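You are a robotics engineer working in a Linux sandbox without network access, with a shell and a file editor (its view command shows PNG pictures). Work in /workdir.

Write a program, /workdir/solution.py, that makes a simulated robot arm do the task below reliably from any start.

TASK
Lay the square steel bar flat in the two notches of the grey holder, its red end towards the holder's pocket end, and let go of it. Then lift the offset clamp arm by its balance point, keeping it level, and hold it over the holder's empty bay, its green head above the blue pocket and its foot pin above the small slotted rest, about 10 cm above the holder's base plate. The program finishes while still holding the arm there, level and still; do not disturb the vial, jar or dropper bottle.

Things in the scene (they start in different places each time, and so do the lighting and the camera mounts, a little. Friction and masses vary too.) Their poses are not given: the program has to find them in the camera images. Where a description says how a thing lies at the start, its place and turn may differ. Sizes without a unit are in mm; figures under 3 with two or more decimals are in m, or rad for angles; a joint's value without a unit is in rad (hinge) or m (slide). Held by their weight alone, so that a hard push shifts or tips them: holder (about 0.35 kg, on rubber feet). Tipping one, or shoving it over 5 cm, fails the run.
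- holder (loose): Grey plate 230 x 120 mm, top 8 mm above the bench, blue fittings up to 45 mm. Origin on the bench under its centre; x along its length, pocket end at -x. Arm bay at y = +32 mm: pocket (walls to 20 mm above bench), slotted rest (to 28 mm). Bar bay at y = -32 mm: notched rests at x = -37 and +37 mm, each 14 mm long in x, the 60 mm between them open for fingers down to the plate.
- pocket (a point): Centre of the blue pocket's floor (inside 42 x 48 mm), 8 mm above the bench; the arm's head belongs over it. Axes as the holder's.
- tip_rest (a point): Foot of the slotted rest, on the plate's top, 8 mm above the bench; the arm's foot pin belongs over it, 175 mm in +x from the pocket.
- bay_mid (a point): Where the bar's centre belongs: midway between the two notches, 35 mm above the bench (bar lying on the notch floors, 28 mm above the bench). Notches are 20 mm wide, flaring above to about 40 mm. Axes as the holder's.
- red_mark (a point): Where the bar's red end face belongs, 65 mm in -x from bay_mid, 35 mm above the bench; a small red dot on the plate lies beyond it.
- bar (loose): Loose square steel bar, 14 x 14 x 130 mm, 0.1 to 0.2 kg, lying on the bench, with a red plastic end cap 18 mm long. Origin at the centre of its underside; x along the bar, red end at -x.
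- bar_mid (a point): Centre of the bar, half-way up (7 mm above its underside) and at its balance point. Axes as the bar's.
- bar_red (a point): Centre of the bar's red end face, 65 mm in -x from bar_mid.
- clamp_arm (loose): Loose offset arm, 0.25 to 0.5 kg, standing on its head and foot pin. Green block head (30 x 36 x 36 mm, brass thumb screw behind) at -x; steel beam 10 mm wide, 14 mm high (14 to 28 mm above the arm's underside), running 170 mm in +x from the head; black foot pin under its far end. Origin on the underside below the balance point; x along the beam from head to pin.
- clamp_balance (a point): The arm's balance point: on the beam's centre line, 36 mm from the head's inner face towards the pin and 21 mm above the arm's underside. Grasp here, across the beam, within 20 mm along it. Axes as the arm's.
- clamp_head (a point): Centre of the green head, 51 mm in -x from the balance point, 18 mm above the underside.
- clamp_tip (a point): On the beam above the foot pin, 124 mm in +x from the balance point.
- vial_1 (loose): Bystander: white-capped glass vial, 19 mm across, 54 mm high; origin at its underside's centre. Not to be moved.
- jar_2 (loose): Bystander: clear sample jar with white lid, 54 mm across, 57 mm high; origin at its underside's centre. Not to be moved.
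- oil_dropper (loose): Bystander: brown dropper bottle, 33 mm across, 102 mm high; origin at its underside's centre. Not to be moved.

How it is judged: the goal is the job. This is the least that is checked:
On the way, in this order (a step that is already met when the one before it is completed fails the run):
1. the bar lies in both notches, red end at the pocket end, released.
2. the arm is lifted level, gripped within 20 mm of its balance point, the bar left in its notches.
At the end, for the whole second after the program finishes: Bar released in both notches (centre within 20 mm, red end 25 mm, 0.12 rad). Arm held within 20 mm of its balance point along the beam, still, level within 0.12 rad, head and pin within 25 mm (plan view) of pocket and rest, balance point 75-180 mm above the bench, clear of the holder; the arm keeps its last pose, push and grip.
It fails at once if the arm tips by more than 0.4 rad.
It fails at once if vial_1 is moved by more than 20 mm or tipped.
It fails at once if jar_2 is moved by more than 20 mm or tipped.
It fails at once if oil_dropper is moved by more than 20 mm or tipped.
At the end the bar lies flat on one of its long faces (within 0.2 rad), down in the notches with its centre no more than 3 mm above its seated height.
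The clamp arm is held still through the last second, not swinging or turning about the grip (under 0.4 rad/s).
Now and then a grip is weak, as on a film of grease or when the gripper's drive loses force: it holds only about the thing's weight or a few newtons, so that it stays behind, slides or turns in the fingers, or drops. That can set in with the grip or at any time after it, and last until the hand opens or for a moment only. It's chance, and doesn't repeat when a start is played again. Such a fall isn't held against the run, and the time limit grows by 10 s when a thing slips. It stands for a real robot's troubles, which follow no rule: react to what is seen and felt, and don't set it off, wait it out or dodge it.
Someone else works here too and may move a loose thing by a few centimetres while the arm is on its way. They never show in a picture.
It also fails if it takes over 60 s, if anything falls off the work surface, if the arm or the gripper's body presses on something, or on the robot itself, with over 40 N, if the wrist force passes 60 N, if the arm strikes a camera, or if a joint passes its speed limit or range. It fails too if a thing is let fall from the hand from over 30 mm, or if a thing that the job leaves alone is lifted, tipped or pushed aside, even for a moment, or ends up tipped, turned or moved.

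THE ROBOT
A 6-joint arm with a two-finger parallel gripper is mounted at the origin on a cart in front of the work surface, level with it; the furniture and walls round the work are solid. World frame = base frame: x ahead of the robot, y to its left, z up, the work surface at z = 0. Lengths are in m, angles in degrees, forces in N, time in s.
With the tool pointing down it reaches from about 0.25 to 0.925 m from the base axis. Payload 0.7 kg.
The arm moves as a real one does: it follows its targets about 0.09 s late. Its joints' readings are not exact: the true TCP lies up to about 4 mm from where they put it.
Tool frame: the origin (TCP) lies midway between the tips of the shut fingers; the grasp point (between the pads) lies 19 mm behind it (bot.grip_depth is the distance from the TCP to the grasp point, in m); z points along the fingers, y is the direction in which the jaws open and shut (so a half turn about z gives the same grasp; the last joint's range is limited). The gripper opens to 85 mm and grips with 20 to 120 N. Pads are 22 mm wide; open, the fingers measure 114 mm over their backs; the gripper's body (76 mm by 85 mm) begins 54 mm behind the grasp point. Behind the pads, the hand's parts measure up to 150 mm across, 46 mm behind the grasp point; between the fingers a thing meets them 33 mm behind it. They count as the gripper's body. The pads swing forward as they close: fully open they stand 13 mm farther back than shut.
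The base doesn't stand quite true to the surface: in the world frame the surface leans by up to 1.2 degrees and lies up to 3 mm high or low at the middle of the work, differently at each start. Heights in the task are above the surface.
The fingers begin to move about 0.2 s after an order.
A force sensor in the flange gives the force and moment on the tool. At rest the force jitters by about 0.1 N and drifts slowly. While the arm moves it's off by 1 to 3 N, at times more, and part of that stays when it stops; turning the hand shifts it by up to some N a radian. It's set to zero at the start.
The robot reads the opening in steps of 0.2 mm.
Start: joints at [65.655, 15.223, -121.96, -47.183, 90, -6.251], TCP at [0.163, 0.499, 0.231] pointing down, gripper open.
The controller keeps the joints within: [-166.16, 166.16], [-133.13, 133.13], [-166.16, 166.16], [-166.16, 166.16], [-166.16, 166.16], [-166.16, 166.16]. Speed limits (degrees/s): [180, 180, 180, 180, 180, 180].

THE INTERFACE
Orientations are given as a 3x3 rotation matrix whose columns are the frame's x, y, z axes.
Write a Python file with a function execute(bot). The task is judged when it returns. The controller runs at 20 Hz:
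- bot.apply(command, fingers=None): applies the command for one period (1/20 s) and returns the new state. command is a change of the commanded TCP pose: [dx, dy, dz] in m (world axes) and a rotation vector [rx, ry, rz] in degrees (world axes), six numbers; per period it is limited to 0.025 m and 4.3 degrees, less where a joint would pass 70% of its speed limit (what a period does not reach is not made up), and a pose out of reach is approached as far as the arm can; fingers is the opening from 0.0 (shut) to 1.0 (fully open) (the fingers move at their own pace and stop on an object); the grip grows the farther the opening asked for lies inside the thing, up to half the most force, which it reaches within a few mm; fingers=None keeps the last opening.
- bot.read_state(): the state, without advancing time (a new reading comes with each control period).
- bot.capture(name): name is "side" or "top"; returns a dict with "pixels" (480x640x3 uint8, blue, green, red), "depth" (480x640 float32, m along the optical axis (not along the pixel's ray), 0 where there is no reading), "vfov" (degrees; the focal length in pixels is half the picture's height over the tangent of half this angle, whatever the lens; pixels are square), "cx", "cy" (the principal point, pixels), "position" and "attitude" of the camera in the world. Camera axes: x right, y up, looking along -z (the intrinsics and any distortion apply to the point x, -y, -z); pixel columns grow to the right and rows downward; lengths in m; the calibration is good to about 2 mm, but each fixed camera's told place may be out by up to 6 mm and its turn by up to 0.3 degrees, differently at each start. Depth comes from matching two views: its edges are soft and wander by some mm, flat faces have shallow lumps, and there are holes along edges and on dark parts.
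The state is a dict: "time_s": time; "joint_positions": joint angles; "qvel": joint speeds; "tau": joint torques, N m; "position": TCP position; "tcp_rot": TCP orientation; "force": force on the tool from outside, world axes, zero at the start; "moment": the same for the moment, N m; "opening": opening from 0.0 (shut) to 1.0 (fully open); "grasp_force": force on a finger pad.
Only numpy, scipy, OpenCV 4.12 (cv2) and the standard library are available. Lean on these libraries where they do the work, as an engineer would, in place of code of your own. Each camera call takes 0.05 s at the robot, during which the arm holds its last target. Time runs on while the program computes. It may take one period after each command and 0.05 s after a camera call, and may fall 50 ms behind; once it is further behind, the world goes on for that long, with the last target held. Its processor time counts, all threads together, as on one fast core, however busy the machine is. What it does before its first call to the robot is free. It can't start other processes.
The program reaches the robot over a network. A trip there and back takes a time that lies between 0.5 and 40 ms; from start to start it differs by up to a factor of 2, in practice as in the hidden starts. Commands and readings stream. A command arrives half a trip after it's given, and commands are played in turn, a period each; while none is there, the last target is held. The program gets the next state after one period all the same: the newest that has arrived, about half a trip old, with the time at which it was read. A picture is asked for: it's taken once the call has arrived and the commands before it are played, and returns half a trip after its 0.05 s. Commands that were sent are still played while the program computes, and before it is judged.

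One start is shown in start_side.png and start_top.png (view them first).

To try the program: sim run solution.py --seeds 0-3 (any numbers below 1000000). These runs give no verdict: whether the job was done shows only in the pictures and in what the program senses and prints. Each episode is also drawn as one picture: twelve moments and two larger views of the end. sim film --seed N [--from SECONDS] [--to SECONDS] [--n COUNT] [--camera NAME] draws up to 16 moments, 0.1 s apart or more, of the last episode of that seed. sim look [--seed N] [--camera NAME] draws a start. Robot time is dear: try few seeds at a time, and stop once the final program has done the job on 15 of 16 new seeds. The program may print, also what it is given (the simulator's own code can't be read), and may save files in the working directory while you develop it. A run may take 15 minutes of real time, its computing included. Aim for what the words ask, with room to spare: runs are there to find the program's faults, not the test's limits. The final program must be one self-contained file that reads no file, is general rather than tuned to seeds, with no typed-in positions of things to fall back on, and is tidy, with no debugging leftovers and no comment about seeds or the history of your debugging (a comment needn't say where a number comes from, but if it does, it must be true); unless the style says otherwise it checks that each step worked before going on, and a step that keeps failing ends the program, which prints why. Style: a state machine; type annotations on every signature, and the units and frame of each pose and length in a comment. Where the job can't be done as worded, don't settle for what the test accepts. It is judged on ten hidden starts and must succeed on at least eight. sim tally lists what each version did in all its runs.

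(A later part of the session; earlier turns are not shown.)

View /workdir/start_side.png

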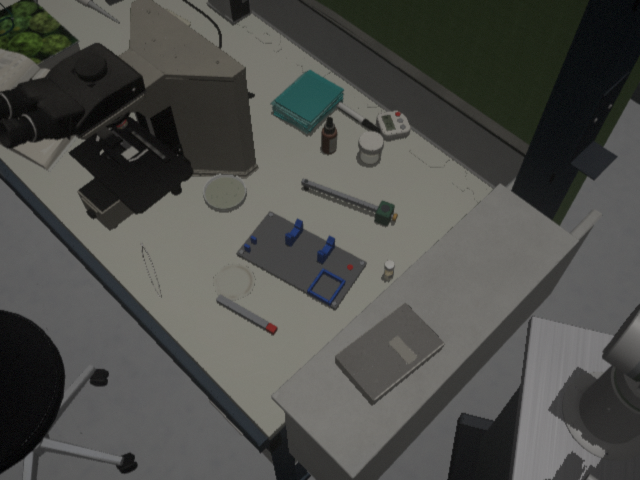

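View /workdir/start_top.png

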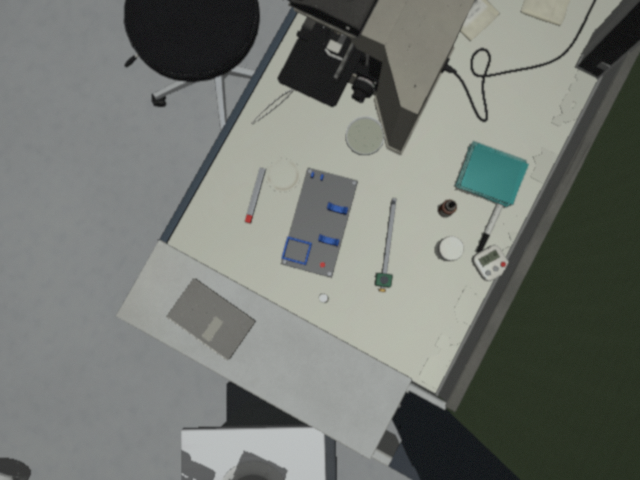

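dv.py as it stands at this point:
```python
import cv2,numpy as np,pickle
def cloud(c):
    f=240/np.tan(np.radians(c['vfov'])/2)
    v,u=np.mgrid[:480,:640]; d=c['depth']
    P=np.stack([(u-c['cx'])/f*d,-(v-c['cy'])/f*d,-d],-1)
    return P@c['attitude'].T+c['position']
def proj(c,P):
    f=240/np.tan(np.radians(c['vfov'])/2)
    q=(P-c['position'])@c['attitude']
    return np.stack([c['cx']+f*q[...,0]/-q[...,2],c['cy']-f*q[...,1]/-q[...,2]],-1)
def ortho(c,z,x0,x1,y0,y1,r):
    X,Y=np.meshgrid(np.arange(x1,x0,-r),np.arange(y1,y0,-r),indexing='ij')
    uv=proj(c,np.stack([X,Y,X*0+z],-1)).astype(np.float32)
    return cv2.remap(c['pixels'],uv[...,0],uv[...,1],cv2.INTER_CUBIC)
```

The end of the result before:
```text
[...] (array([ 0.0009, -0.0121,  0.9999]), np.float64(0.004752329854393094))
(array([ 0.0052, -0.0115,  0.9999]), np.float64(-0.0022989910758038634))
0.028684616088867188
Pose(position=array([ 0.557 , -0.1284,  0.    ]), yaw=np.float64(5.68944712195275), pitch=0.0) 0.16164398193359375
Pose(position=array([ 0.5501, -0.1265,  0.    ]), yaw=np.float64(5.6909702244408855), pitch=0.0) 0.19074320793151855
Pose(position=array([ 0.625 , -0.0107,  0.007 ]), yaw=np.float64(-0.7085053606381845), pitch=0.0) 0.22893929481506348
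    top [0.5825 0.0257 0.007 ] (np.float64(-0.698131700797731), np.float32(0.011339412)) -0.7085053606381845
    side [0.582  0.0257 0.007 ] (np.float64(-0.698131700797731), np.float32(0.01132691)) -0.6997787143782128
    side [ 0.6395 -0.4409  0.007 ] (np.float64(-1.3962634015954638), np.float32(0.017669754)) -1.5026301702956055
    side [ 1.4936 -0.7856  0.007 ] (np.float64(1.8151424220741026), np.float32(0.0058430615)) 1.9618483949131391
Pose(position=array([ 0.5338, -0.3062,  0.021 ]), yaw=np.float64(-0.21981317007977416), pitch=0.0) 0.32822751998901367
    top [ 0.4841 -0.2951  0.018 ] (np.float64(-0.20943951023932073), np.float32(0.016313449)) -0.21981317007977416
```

```bash
cd /workdir; cat > rec.py <<'E'


# ---- development recorder (appended to the program for trial runs only)
import pickle as _pk, glob as _gl
class _Rec:
    def __init__(s,b): s.b=b; s.grip_depth=b.grip_depth; s.log=[]; s.shots=[]
    def read_state(s): return s.b.read_state()
    def apply(s,c,fingers=None):
        st=s.b.apply(c,fingers); s.log.append((np.array(c),fingers,st)); return st
    def capture(s,n):
        c=s.b.capture(n); s.shots.append((n,s.b.read_state(),c)); return c
_execute=execute
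def execute(bot):
    r=_Rec(bot)
    try: _execute(r)
    finally:
        n=len(_gl.glob('/workdir/data/r*.pkl')); print('record',n)
        _pk.dump((r.log,r.shots),open(f'/workdir/data/r{n}.pkl','wb'))
E
cat > exp.py <<'E'

TOOL_DOWN=np.diag([1.,-1,-1])
def execute(bot):
    shots={n:bot.capture(n) for n in CAMERAS}
    pl={n:fit_bench(View(shots[n],np.eye(3),np.zeros(3))) for n in CAMERAS}
    V={n:View(shots[n],*levelling(*pl[n])) for n in CAMERAS}
    H=find_holder(V['top']);Hs=fit_holder(V['side'],search_holder(V['side'],H,.03,[0]))
    d=(H.position-Hs.position)/2;V['side'].position+=d;V['top'].position-=d;H=Pose(H.position-d,wrap(H.yaw))
    B=find_rod(V['top'],V['side'],BAR);C=find_rod(V['top'],V['side'],CLAMP);print(H,B,C)
    nn=pl['top'][0]+pl['side'][0];T,S=levelling(nn/np.linalg.norm(nn),(pl['top'][1]+pl['side'][1])/2)
    st=bot.read_state();cur=[T@st['position']+S,T@st['tcp_rot']];home=list(cur)
    def step(p,R,f=None):
        s=bot.apply(np.r_[T.T@(p-cur[0]),T.T@Rotation.from_matrix(R@cur[1].T).as_rotvec(degrees=True)],f);cur[:]=p,R;return s
    def move(p,R=None,v=.42,f=None):
        p0,R0=cur;R=R0 if R is None else R
        rv=Rotation.from_matrix(R@R0.T).as_rotvec();L=np.linalg.norm(p-p0)
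        n=int(20*max(1.57*L/v,np.sqrt(4.93*L/1.2),1.57*np.linalg.norm(rv)/1.2))+1
        for i in range(1,n+1):
            s=(1-np.cos(np.pi*i/n))/2;step(p0+(p-p0)*s,Rotation.from_rotvec(rv*s).as_matrix()@R0,f)
    def wait(n,f=None):
        for i in range(n): s=step(*cur,f)
        return s
    def snap(tag):
        s=wait(4);print(tag,round(s['time_s'],2),'err',np.round((T@s['position']+S-cur[0])*1000,1),np.round(s['joint_positions']),s['force'].round(2),s['moment'].round(3),s['opening']*85,s['grasp_force'])
        for n in CAMERAS: bot.capture(n)
    def touch(lim,v):
        f0=wait(2)['force'][2]
        while cur[0][2]>lim:
            s=step(cur[0]-UP*v/20,cur[1])
            if s['force'][2]-f0>4: break
        z=(T@s['position']+S)[2];print('touch',z,cur[0][2],s['time_s']);return z
    R=B.axes@TOOL_DOWN
    move(cur[0]+UP*.02);move(B.at_height(.25).position,R,f=.53);move(B.at_height(.06).position);snap('hover')
    move(B.at_height(.012).position);z=touch(-.012,.01);z0=z+.0025
    move(B.at_height(z0+.003).position);wait(16,0.);snap('grip')
    move(B.at_height(.075).position,v=.15);snap('lift')
    bay=H.shifted(BAY_MID);move(bay.at_height(z0+.06).position,H.axes@TOOL_DOWN,v=.25);snap('bay')
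    move(bay.at_height(z0+.047).position);touch(z0+.026,.015);move(cur[0]+UP*.001);wait(12,.42);snap('rel')
    move(bay.at_height(.25).position);move(home[0]*.55+cur[0]*.45);snap('park')
    move(C.at_height(.25).position,C.axes@TOOL_DOWN,f=.45);move(C.at_height(.07).position);snap('hover2')
    move(C.at_height(z0+.008).position,v=.1);wait(16,0.);snap('grip2')
    move(C.at_height(z0+.11).position,v=.15);snap('lift2')
    move(H.shifted(HOLD).at_height(z0+.107).position,H.axes@TOOL_DOWN,v=.2);snap('end')
E
cat part1.py exp.py rec.py > t.py; sim run t.py --seeds 0
```

```text
seed 0: ran (25.27 s, 0.23 s of it while the program computed)
  peaks (forces smoothed over 0.04 s; joint_speed as a share of its limit): {'wrist_N': 17.34, 'joint_speed': 0.36}
  printed:
    Pose(position=array([ 0.55357125, -0.12738104,  0.        ]), yaw=np.float64(-0.5938021339675537), pitch=0.0) Pose(position=array([ 0.62156922, -0.00971131,  0.007     ]), yaw=np.float64(-0.7085053606381845), pitch=0.0) Pose(position=array([ 0.53020417, -0.30514139,  0.021     ]), yaw=np.float64(-0.21981317007977283), pitch=0.0)
    hover 4.25 err [ 1.  -2.1  0.5] [  -7.   43. -113.  -66.   91.   34.] [  5.18 -10.97   0.23] [-0.385 -0.179 -0.116] 45.09976580796253 0.0
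    touch 0.0024047791735765673 0.0009999999999999896 6.0083
    grip 7.21 err [0.8 0.4 0.9] [  -6.   50. -113.  -73.   91.   34.] [  4.1  -10.36  -1.84] [-0.352 -0.152 -0.108] 11.979625292740046 63.03656816482544
    lift 8.26 err [-1.1  1.4  0.5] [  -6.   41. -113.  -64.   91.   34.] [  4.85 -11.16  -1.74] [-0.387 -0.149 -0.111] 11.979625292740046 63.02306771278381
    bay 9.66 err [0.4 0.  0.4] [ -22.   40. -124.  -74.   91.   12.] [  5.09 -10.76  -1.62] [-0.365 -0.176 -0.104] 11.979625292740046 62.95828700065613
    touch 0.036624054659455584 0.03465477917357655 11.2667
    rel 12.17 err [-0.2 -0.1  0.2] [ -22.   44. -125.  -78.   91.   12.] [  5.35 -10.39  -0.45] [-0.363 -0.188 -0.117] 35.703981264637 0.0
    park 15.02 err [0.2 0.  1.1] [  23.   -1. -140.  -50.   91.   57.] [  4.97 -10.76  -0.48] [-0.376 -0.18  -0.116] 35.703981264637 0.0
    hover2 18.32 err [ 0.5 -0.7  0.6] [ -36.   42. -115.  -66.   90.  -23.] [ 5.6  -8.48 -0.16] [-0.299 -0.197 -0.089] 38.287822014051514 0.0
    grip2 20.32 err [-0.   0.4  0.1] [ -35.   49. -115.  -73.   90.  -23.] [ 5.8  -7.28 -4.13] [-0.262 -0.193 -0.082] 8.456206088992975 61.92002534866333
    lift2 21.73 err [0.4 1.1 0.7] [ -35.   36. -114.  -60.   90.  -23.] [ 6.13 -7.47 -4.9 ] [-0.268 -0.203 -0.09 ] 8.456206088992975 61.924763917922974
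    end 23.77 err [ 0.3 -0.   0.6] [ -15.   33. -123.  -66.   91.   19.] [  4.57 -11.02  -3.85] [-0.393 -0.151 -0.118] 8.456206088992975 61.926491260528564
    record 0
seed 0 drawn, picture: /workdir/pics/film_3_0.png
1 run
```

View /workdir/pics/film_3_0.png

```bash
cd /workdir; cat > show.py <<'E'
from dv import *
import sys
log,shots=pickle.load(open(f'data/r{sys.argv[1]}.pkl','rb'))
for cam in('side','top'):
    ims=[]
    for n,s,c in shots:
        if n==cam:
            im=ortho(c,.015,.3,.75,-.45,.12,.001);im=(255*(im/255)**.7).astype(np.uint8);cv2.putText(im,f"{s['time_s']:.1f}",(5,20),0,.7,(0,255,255),2);ims.append(im)
    ims=ims[-12:]
    while len(ims)%3: ims.append(ims[0]*0)
    cv2.imwrite(f'data/{cam}.png',np.vstack([np.hstack(ims[i:i+3]) for i in range(0,len(ims),3)]))
E
cat > tr.py <<'E'
import pickle,sys,numpy as np
np.set_printoptions(precision=2,suppress=True,linewidth=200)
log,shots=pickle.load(open(f'data/r{sys.argv[1]}.pkl','rb'))
a,b=map(float,sys.argv[2:4]);k=int(sys.argv[4]) if len(sys.argv)>4 else 1
for c,f,s in log[::k]:
    if a<=s['time_s']<=b: print(f"{s['time_s']:.2f}",(s['position']*1000).round(1),s['force'],(s['moment']*1000).round(),round(s['opening']*85,1),round(s['grasp_force'],1),f)
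E
python3 show.py 0; python3 tr.py 0 0 5 4;  python3 tr.py 0 5 8.2; echo; python3 tr.py 0 10.3 12; echo; python3 tr.py 0 19 24 2
```

View /workdir/data/side.png

View /workdir/data/top.png

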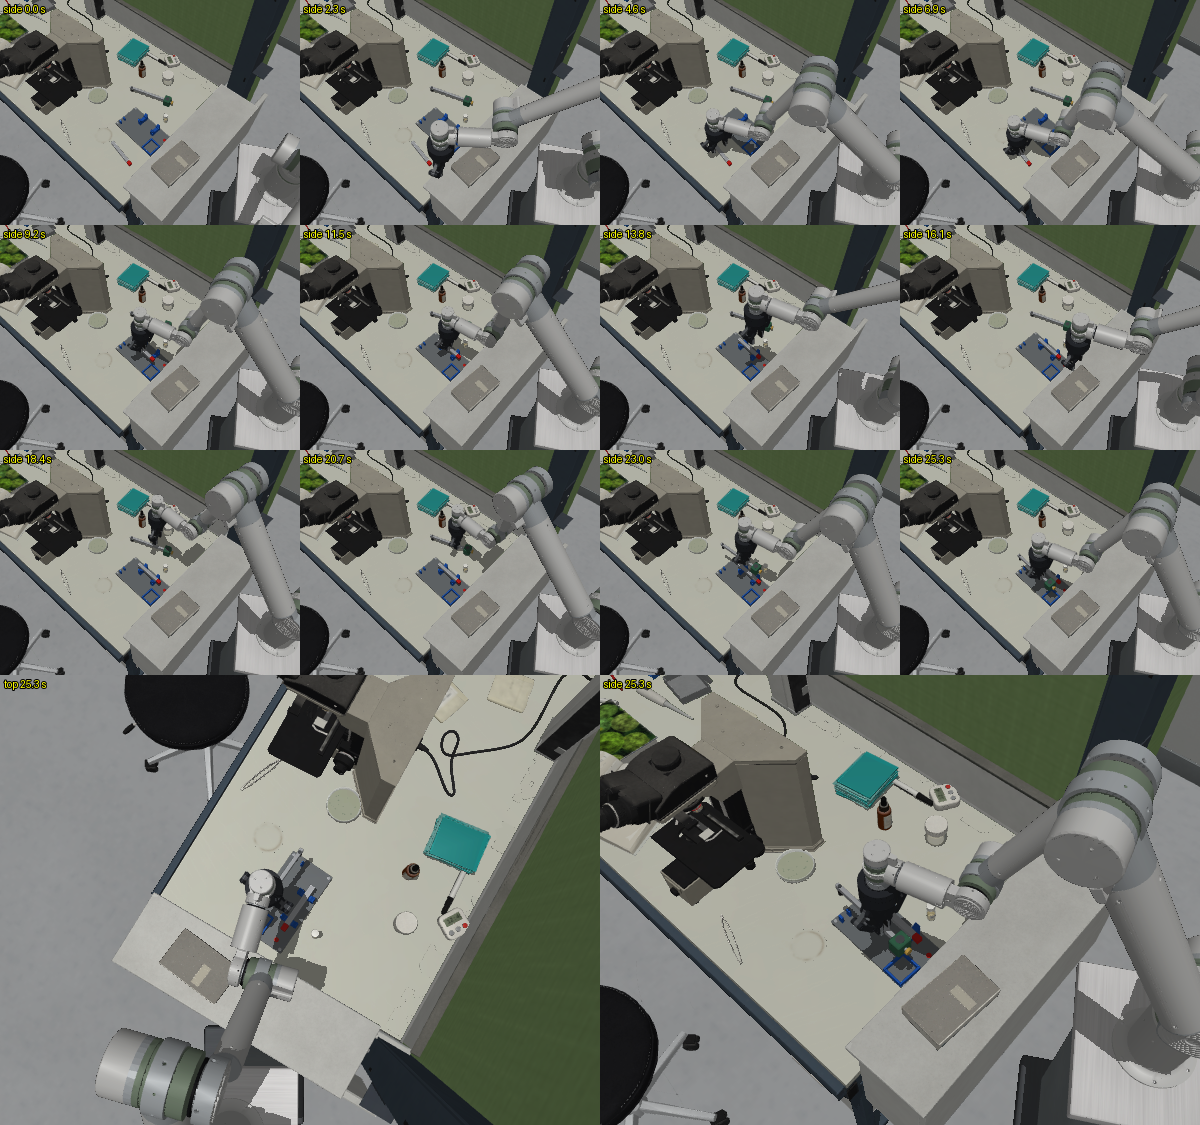

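```text
0.30 [162.9 498.7 230.8] [-0.15 -0.01 -0.1 ] [-5. -1. -1.] 85.0 0.0 None
0.50 [162.8 498.4 241.3] [-0.14 -0.1  -0.33] [-12.  -6.   7.] 85.0 0.0 None
0.70 [163.3 498.9 252.9] [-1.52  0.25 -0.75] [ 4. 51. 11.] 85.0 0.0 0.53
0.90 [174.4 486.6 252. ] [-1.05  0.22 -0.8 ] [54. 20. -5.] 66.0 0.0 0.53
1.10 [198.9 459.3 251.5] [ 0.46  0.61 -0.83] [ 31.  -6. -12.] 45.1 0.0 0.53
1.30 [234.  420.5 251.5] [-0.82 -0.11 -0.63] [ 23. -24.  -4.] 45.1 0.0 0.53
1.50 [278.2 371.3 251.5] [ 3.06  1.45 -0.34] [  1. -81. -21.] 45.1 0.0 0.53
1.70 [329.  314.7 251.5] [ 3.59 -1.93 -0.39] [ -64. -120.  -28.] 45.1 0.0 0.53
1.90 [381.  252.6 251.7] [ 5.43 -4.55 -0.31] [-160. -147.  -44.] 45.1 0.0 0.53
2.10 [436.5 191.6 252.8] [ 4.74 -5.28  1.33] [-197. -168.  -59.] 45.1 0.0 0.53
2.30 [488.8 133.3 252.7] [ 5.43 -4.82  1.17] [-230. -183.  -74.] 45.1 0.0 0.53
2.50 [535.5  81.2 252.7] [ 4.63 -8.54 -0.95] [-309. -187.  -89.] 45.1 0.0 0.53
2.70 [573.9  38.5 252.6] [ 5.06 -8.34 -1.98] [-353. -179.  -97.] 45.1 0.0 0.53
2.90 [601.6   7.6 252.5] [  5.74 -11.47   0.23] [-373. -185. -110.] 45.1 0.0 0.53
3.10 [618.1  -9.3 251.4] [  5.34 -10.01   0.18] [-398. -159. -104.] 45.1 0.0 0.53
3.30 [622.6 -12.5 248.1] [  3.96 -10.98  -0.28] [-365. -110. -114.] 45.1 0.0 None
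3.50 [625.1 -12.8 215.7] [  5.67 -10.14  -0.33] [-351. -152. -113.] 45.1 0.0 None
3.70 [624.8 -12.8 153.1] [  4.68 -11.93   0.75] [-386. -156. -108.] 45.1 0.0 None
3.90 [623.9 -12.7  91.8] [  4.84 -11.82  -2.34] [-361. -151. -122.] 45.1 0.0 None
4.10 [622.8 -12.5  60.8] [  4.75 -11.64  -1.06] [-377. -158. -111.] 45.1 0.0 None
4.41 [622.2 -11.9  59.5] [  4.25 -10.69  -0.72] [-388. -134. -110.] 45.1 0.0 None
4.61 [623.6 -10.6  48.4] [  4.4  -10.25   0.95] [-363. -120. -116.] 45.1 0.0 None
4.81 [621.1  -9.8  16.2] [  4.27 -11.96  -1.  ] [-375. -155. -106.] 45.1 0.0 None
5.01 [620.7  -9.5  10.8] [  4.36 -11.11  -0.43] [-372. -149. -124.] 45.1 0.0 None
5.06 [620.9  -9.5  10.9] [  4.49 -11.19  -0.51] [-387. -146. -119.] 45.1 0.0 None
5.11 [621.1  -9.5  11. ] [  3.92 -11.27   0.13] [-381. -141. -111.] 45.1 0.0 None
5.16 [621.1  -9.5  10.7] [  3.36 -11.58  -0.51] [-396. -131. -117.] 45.1 0.0 None
5.21 [621.   -9.4  10.1] [  4.03 -11.73   0.02] [-393. -130. -115.] 45.1 0.0 None
5.26 [620.9  -9.4   9.4] [  4.51 -11.75   0.42] [-395. -148. -122.] 45.1 0.0 None
5.31 [620.8  -9.4   8.6] [  5.07 -11.29  -0.83] [-376. -174. -113.] 45.1 0.0 None
5.36 [620.7  -9.4   7.9] [  4.43 -10.65   0.35] [-369. -149. -120.] 45.1 0.0 None
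5.41 [620.6  -9.4   7.3] [  4.37 -10.51  -0.18] [-372. -164. -108.] 45.1 0.0 None
5.46 [620.5  -9.3   6.7] [  4.18 -11.62   0.21] [-390. -151. -119.] 45.1 0.0 None
5.51 [620.5  -9.3   6.1] [  4.39 -11.44  -0.06] [-404. -150. -120.] 45.1 0.0 None
5.56 [620.8  -9.4   5.7] [  4.7  -11.08   0.32] [-394. -152. -120.] 45.1 0.0 None
5.61 [621.1  -9.4   5.4] [  4.4  -10.66   0.3 ] [-377. -152. -110.] 45.1 0.0 None
5.66 [621.2  -9.4   4.9] [  4.74 -11.    -0.03] [-399. -155. -123.] 45.1 0.0 None
5.71 [621.3  -9.4   4.5] [  4.95 -11.78   0.09] [-394. -165. -116.] 45.1 0.0 None
5.76 [621.4  -9.4   4. ] [  4.75 -11.19   0.04] [-376. -150. -118.] 45.1 0.0 None
5.81 [621.5  -9.4   3.5] [  4.64 -10.3   -0.18] [-369. -151. -115.] 45.1 0.0 None
5.86 [621.5  -9.4   3. ] [  4.82 -10.6    0.01] [-373. -169. -114.] 45.1 0.0 None
5.91 [621.6  -9.4   2.6] [  4.74 -11.07   0.12] [-388. -164. -110.] 45.1 0.0 None
5.96 [621.6  -9.4   2.1] [  4.83 -11.15  -0.1 ] [-395. -157. -128.] 45.1 0.0 None
6.01 [621.7  -9.4   1.7] [-0.61 -9.86  7.46] [-151.  808.  -51.] 45.1 3.5 None
6.06 [621.7  -9.4   1.7] [ -6.79 -10.4   13.35] [-267. 2005.  -54.] 45.1 6.6 None
6.11 [621.7  -9.4   1.7] [ -6.92 -10.58  13.76] [-281. 2012.  -55.] 45.1 6.8 None
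6.16 [621.7  -9.4   1.7] [ -2.59 -10.81   5.82] [-386. 1100.  -35.] 45.1 3.1 None
6.21 [621.5  -9.4   2.2] [  4.83 -11.48  -0.36] [-390. -191. -112.] 45.1 0.0 None
6.26 [621.4  -9.3   3.3] [  4.12 -11.42  -0.63] [-394. -153. -118.] 45.1 0.0 0.0
6.31 [621.6  -9.4   4.5] [  3.88 -10.96  -0.41] [-373. -153. -118.] 45.1 0.0 0.0
6.36 [621.7  -9.4   5.3] [  4.77 -10.89  -0.38] [-365. -169. -121.] 45.1 0.0 0.0
6.41 [621.8  -9.4   5.8] [  4.75 -10.95  -0.41] [-390. -163. -118.] 45.1 0.0 0.0
6.46 [621.9  -9.4   6.2] [  4.46 -10.97  -0.66] [-380. -159. -118.] 39.2 0.0 0.0
6.51 [622.   -9.4   6.6] [  3.77 -11.21  -0.41] [-380. -153. -118.] 31.9 0.0 0.0
6.56 [622.1  -9.4   6.9] [  3.94 -11.5   -0.84] [-395. -139. -112.] 24.4 0.0 0.0
6.61 [622.2  -9.4   7.2] [  4.4  -10.72  -0.77] [-379. -146. -108.] 16.9 0.0 0.0
6.66 [622.3  -9.4   7.6] [  4.86 -10.66   0.09] [-371. -218. -114.] 12.0 63.3 0.0
6.71 [622.2  -9.4   7.6] [  4.12 -10.51  -2.15] [-389. -116.  -94.] 12.0 63.0 0.0
6.76 [622.2  -9.4   7.6] [  4.36 -10.54  -1.73] [-372. -150. -103.] 12.0 63.0 0.0
6.81 [622.2  -9.4   7.6] [  4.45 -10.65  -1.99] [-365. -147. -111.] 12.0 63.0 0.0
6.86 [622.2  -9.4   7.6] [  3.89 -10.4   -1.97] [-354. -135. -117.] 12.0 63.0 0.0
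6.91 [622.2  -9.4   7.6] [  4.07 -10.24  -2.06] [-361. -141. -106.] 12.0 63.0 0.0
6.96 [622.2  -9.4   7.6] [  4.22 -10.29  -2.05] [-365. -137. -111.] 12.0 63.0 0.0
7.01 [622.2  -9.4   7.6] [  4.21 -10.65  -2.15] [-382. -124. -111.] 12.0 63.0 0.0
7.06 [622.3  -9.4   7.8] [  4.19 -10.55  -2.1 ] [-370. -136. -112.] 12.0 63.0 None
7.11 [622.3  -9.4   8. ] [  3.88 -10.15  -1.99] [-368. -139.  -97.] 12.0 63.0 None
7.16 [622.4  -9.4   8.1] [  4.31 -10.15  -1.49] [-362. -145. -110.] 12.0 63.0 None
7.21 [622.4  -9.4   8.1] [  4.1  -10.36  -1.84] [-352. -152. -108.] 12.0 63.0 None
7.36 [622.4  -9.4   8.1] [  4.53 -10.39  -2.12] [-363. -151. -103.] 12.0 63.0 None
7.41 [622.3  -9.4   8.3] [  4.18 -10.41  -2.23] [-374. -150. -109.] 12.0 63.0 None
7.46 [622.   -9.4   9.2] [  4.65 -10.43  -2.76] [-393. -173. -124.] 12.0 63.0 None
7.51 [621.7  -9.3  11.4] [ 4.43 -9.93 -2.99] [-362. -159. -102.] 12.0 63.0 None
7.56 [621.5  -9.3  15.1] [  4.92 -10.26  -2.81] [-370. -149. -111.] 12.0 63.0 None
7.61 [621.5  -9.3  20.2] [  4.15 -10.79  -3.32] [-379. -134. -114.] 12.0 63.0 None
7.66 [621.6  -9.3  26.4] [  4.09 -11.2   -2.64] [-395. -152. -114.] 12.0 63.0 None
7.71 [621.8  -9.4  33.3] [ 4.12 -9.83 -2.8 ] [-379. -155. -124.] 12.0 63.0 None
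7.76 [622.   -9.4  40.6] [  4.31 -10.22  -1.17] [-383. -171. -117.] 12.0 63.0 None
7.81 [622.   -9.4  47.8] [  5.51 -10.56  -2.48] [-402. -166. -115.] 12.0 63.0 None
7.86 [621.9  -9.4  54.6] [  5.74 -10.98  -0.46] [-393. -188. -122.] 12.0 63.0 None
7.91 [621.5  -9.3  60.7] [ 4.72 -9.39 -0.91] [-380. -177. -112.] 12.0 63.0 None
7.96 [621.1  -9.3  65.9] [  3.85 -10.94  -1.56] [-404. -129. -115.] 12.0 63.0 None
8.01 [620.7  -9.2  69.9] [  4.13 -11.25  -1.67] [-376. -151. -128.] 12.0 63.0 None
8.06 [620.4  -9.2  72.7] [  5.06 -10.5   -2.03] [-375. -168. -114.] 12.0 63.0 None
8.11 [620.1  -9.2  74.1] [  4.93 -10.73  -1.43] [-374. -180. -116.] 12.0 63.0 None
8.16 [620.1  -9.2  74.5] [  4.53 -10.87  -1.9 ] [-384. -152. -120.] 12.0 63.0 None

10.32 [ 536.1 -154.6   49.3] [  5.08 -11.    -1.04] [-367. -178. -113.] 12.0 63.0 None
10.37 [ 536.  -154.6   48.4] [  4.68 -10.77  -1.06] [-357. -173. -114.] 12.0 63.0 None
10.42 [ 536.  -154.6   47.4] [ 4.84 -9.98 -0.78] [-348. -179. -106.] 12.0 63.0 None
10.47 [ 536.  -154.6   46.6] [ 5.7  -9.33 -1.38] [-351. -182. -107.] 12.0 63.0 None
10.52 [ 535.9 -154.6   45.7] [ 4.83 -9.93 -1.47] [-354. -167.  -99.] 12.0 63.0 None
10.57 [ 535.9 -154.6   44.9] [  4.83 -10.61  -1.09] [-352. -179. -114.] 12.0 63.0 None
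10.62 [ 535.9 -154.6   44.1] [  5.11 -10.47  -0.87] [-348. -183. -101.] 12.0 63.0 None
10.67 [ 536.  -154.6   43.3] [  5.82 -10.69  -0.44] [-363. -192. -104.] 12.0 63.0 None
10.72 [ 536.  -154.6   42.6] [  5.02 -10.53   0.1 ] [-362. -190. -104.] 12.0 63.0 None
10.77 [ 536.  -154.6   41.8] [  4.28 -10.22  -0.65] [-355. -165. -101.] 12.0 63.0 None
10.82 [ 536.  -154.6   41.1] [  4.6  -10.71  -0.86] [-352. -178. -105.] 12.0 63.0 None
10.87 [ 536.  -154.6   40.3] [  4.38 -10.28  -0.81] [-340. -162. -108.] 12.0 63.0 None
10.92 [ 536.  -154.6   39.6] [  5.44 -10.17  -1.45] [-347. -172. -111.] 12.0 63.0 None
10.97 [ 535.8 -154.5   38.7] [ 5.31 -9.89 -1.63] [-356. -174. -103.] 12.0 63.0 None
11.02 [ 535.6 -154.5   37.9] [  5.33 -10.51  -1.67] [-367. -176. -112.] 12.0 63.0 None
11.07 [ 535.6 -154.5   37.1] [  5.11 -10.17  -1.76] [-353. -164. -109.] 12.0 63.0 None
11.12 [ 535.6 -154.5   36.4] [  4.09 -11.02  -1.89] [-378. -156. -107.] 12.0 63.0 None
11.17 [ 535.6 -154.5   35.6] [  3.92 -10.26  -1.93] [-377. -161. -117.] 12.0 63.0 None
11.22 [ 535.6 -154.5   34.9] [ 3.99 -9.94 -2.67] [-368. -157.  -93.] 12.0 63.0 None
11.27 [ 535.9 -154.6   34.4] [ 2.57 -9.72  6.41] [-225.  186. -100.] 12.0 63.9 None
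11.32 [ 536.3 -154.7   34.4] [ 0.8  -9.38  9.82] [ -76.  469. -102.] 12.0 64.4 None
11.37 [ 536.4 -154.8   34.4] [ 1.51 -9.2   8.38] [-112.  366.  -95.] 12.0 64.3 None
11.42 [ 536.4 -154.8   34.4] [ 1.68 -9.54  8.33] [-118.  345.  -96.] 12.0 64.3 0.42
11.47 [ 536.4 -154.8   34.4] [ 1.53 -9.12  8.15] [-112.  344.  -92.] 12.0 64.3 0.42
11.52 [ 536.4 -154.8   34.4] [ 1.75 -9.14  8.39] [-120.  350. -100.] 12.0 64.3 0.42
11.57 [ 536.4 -154.8   34.4] [ 1.82 -9.09  8.35] [-112.  359.  -98.] 12.0 64.3 0.42
11.62 [ 536.4 -154.8   34.4] [  4.82 -10.43   0.91] [-361. -194. -111.] 17.9 0.0 0.42
11.67 [ 536.4 -154.8   34.4] [  4.39 -10.57   0.75] [-374. -162.  -97.] 25.1 0.0 0.42
11.72 [ 536.3 -154.7   34.3] [  4.75 -10.35   0.35] [-348. -165. -109.] 32.7 0.0 0.42
11.77 [ 536.1 -154.7   34.1] [  4.71 -10.62   0.01] [-367. -149. -109.] 35.7 0.0 0.42
11.82 [ 536.  -154.6   34. ] [  5.03 -10.47  -0.35] [-346. -169. -100.] 35.7 0.0 0.42
11.87 [ 535.9 -154.6   33.9] [  4.62 -10.49  -0.21] [-355. -170. -114.] 35.7 0.0 0.42
11.92 [ 535.8 -154.5   33.9] [  5.73 -10.34  -0.11] [-356. -190. -110.] 35.7 0.0 0.42
11.97 [ 535.7 -154.5   33.8] [  5.44 -10.03  -0.4 ] [-350. -188. -116.] 35.7 0.0 0.42

19.02 [ 529.9 -306.    31.2] [ 5.87 -8.1  -0.01] [-271. -231.  -84.] 38.3 0.0 None
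19.12 [ 529.5 -305.7   21.7] [ 4.76 -8.59  0.6 ] [-255. -192.  -83.] 38.3 0.0 None
19.23 [ 529.  -305.4   14.2] [ 5.48 -7.18  0.82] [-239. -214.  -96.] 38.3 0.0 None
19.32 [ 528.8 -305.1    9.7] [ 5.27 -8.07 -0.7 ] [-285. -172.  -85.] 38.3 0.0 None
19.43 [ 529.  -304.6    8.5] [ 5.52 -7.7  -0.47] [-274. -191.  -87.] 38.3 0.0 0.0
19.52 [ 529.2 -304.4    8.6] [ 6.02 -7.97 -0.08] [-264. -210.  -88.] 38.3 0.0 0.0
19.62 [ 529.3 -304.3    8.6] [ 6.26 -7.2  -0.03] [-252. -216.  -94.] 25.1 0.0 0.0
19.73 [ 529.4 -304.1    8.6] [ 6.87 -5.3   1.  ] [  64. -377.  -90.] 10.1 0.7 0.0
19.82 [ 529.5 -304.4    8.8] [ 4.28 -7.25  2.66] [-198.   44.  -80.] 8.5 62.9 0.0
19.93 [ 529.5 -304.4    8.8] [ 4.24 -7.01  1.66] [-133.   91.  -79.] 8.5 62.8 0.0
20.02 [ 529.7 -304.5    8.8] [ 5.37 -7.01 -3.19] [-216. -149.  -85.] 8.5 62.0 0.0
20.12 [ 529.9 -304.6    8.9] [ 5.43 -7.12 -3.73] [-239. -187.  -80.] 8.5 61.9 0.0
20.23 [ 530.1 -304.7    9. ] [ 5.3  -7.16 -4.1 ] [-253. -191.  -80.] 8.5 61.9 None
20.32 [ 530.2 -304.8    9.1] [ 5.8  -7.28 -4.13] [-262. -193.  -82.] 8.5 61.9 None
20.52 [ 530.1 -304.7    8.9] [ 6.17 -8.09 -3.85] [-292. -216.  -80.] 8.5 61.9 None
20.62 [ 529.4 -304.3    9.6] [ 6.08 -7.61 -6.19] [-253. -179.  -82.] 8.5 61.9 None
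20.73 [ 529.8 -304.6   16.4] [ 5.17 -7.4  -6.29] [-251. -207.  -83.] 8.5 61.9 None
20.82 [ 530.7 -305.2   27.9] [ 5.21 -8.14 -4.8 ] [-275. -210.  -88.] 8.5 61.9 None
20.93 [ 531.1 -305.5   41.6] [ 4.52 -8.19 -6.25] [-261. -177.  -75.] 8.5 61.9 None
21.02 [ 530.7 -305.2   55.9] [ 5.02 -7.34 -4.52] [-269. -198.  -88.] 8.5 61.9 None
21.12 [ 530.  -304.7   69.9] [ 6.33 -6.58 -4.18] [-251. -175.  -73.] 8.5 61.9 None
21.23 [ 530.2 -304.8   83.8] [ 7.32 -8.2  -3.76] [-254. -189.  -79.] 8.5 61.9 None
21.32 [ 530.5 -305.    95.9] [ 5.91 -8.   -4.05] [-265. -185.  -75.] 8.5 61.9 None
21.43 [ 530.8 -305.3  105.1] [ 6.37 -6.15 -4.74] [-228. -202.  -93.] 8.5 61.9 None
21.52 [ 531.  -305.4  110.5] [ 5.12 -6.72 -4.31] [-251. -191.  -86.] 8.5 61.9 None
21.62 [ 531.  -305.4  111.8] [ 6.06 -7.76 -4.88] [-276. -205.  -93.] 8.5 61.9 None
21.73 [ 530.9 -305.3  111.7] [ 6.13 -7.47 -4.9 ] [-268. -203.  -90.] 8.5 61.9 None
21.93 [ 530.9 -305.3  111.7] [ 5.95 -7.28 -5.11] [-259. -204.  -87.] 8.5 61.9 None
22.02 [ 531.  -305.2  111.7] [ 5.33 -8.07 -4.59] [-339. -154.  -84.] 8.5 61.9 None
22.12 [ 531.9 -301.2  112. ] [ 5.97 -9.57 -4.07] [-368. -217.  -95.] 8.5 61.9 None
22.23 [ 532.3 -291.2  111.7] [ 5.88 -8.46 -4.23] [-296. -194.  -86.] 8.5 61.9 None
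22.32 [ 533.4 -278.7  111.6] [ 6.24 -7.99 -4.8 ] [-330. -189.  -91.] 8.5 61.9 None
22.43 [ 534.9 -264.1  111.6] [ 5.87 -8.19 -3.95] [-325. -195.  -92.] 8.5 61.9 None
22.52 [ 536.5 -247.4  111.6] [ 5.65 -8.76 -4.15] [-341. -202.  -93.] 8.5 61.9 None
22.62 [ 538.2 -229.1  111.6] [  3.78 -10.24  -4.46] [-319. -182.  -90.] 8.5 61.9 None
22.73 [ 540.  -209.8  111.6] [ 4.12 -9.78 -2.7 ] [-331. -170.  -95.] 8.5 61.9 None
22.82 [ 541.9 -190.2  111.6] [ 6.16 -7.75 -5.06] [-317. -188. -117.] 8.5 61.9 None
22.93 [ 543.7 -170.8  111.5] [ 4.47 -8.54 -3.1 ] [-345. -173. -112.] 8.5 61.9 None
23.02 [ 545.4 -152.2  111.5] [ 3.41 -9.31 -5.06] [-341. -174. -116.] 8.5 61.9 None
23.12 [ 547.  -135.2  111.5] [ 4.63 -9.06 -2.92] [-319. -189. -103.] 8.5 61.9 None
23.23 [ 548.3 -120.1  111.4] [ 3.61 -9.08 -3.89] [-310. -168. -103.] 8.5 61.9 None
23.32 [ 549.5 -107.5  111.4] [ 5.03 -9.56 -4.42] [-316. -171. -106.] 8.5 61.9 None
23.43 [550.4 -97.9 111.4] [ 5.03 -9.56 -3.55] [-314. -173. -117.] 8.5 61.9 None
23.52 [550.8 -91.3 111.3] [ 5.41 -9.44 -4.93] [-325. -176. -112.] 8.5 61.9 None
23.62 [550.7 -88.1 111.1] [  5.12 -10.7   -4.74] [-340. -153. -108.] 8.5 61.9 None
23.73 [550.6 -87.6 111.1] [  4.37 -11.35  -3.88] [-398. -148. -119.] 8.5 61.9 None
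```

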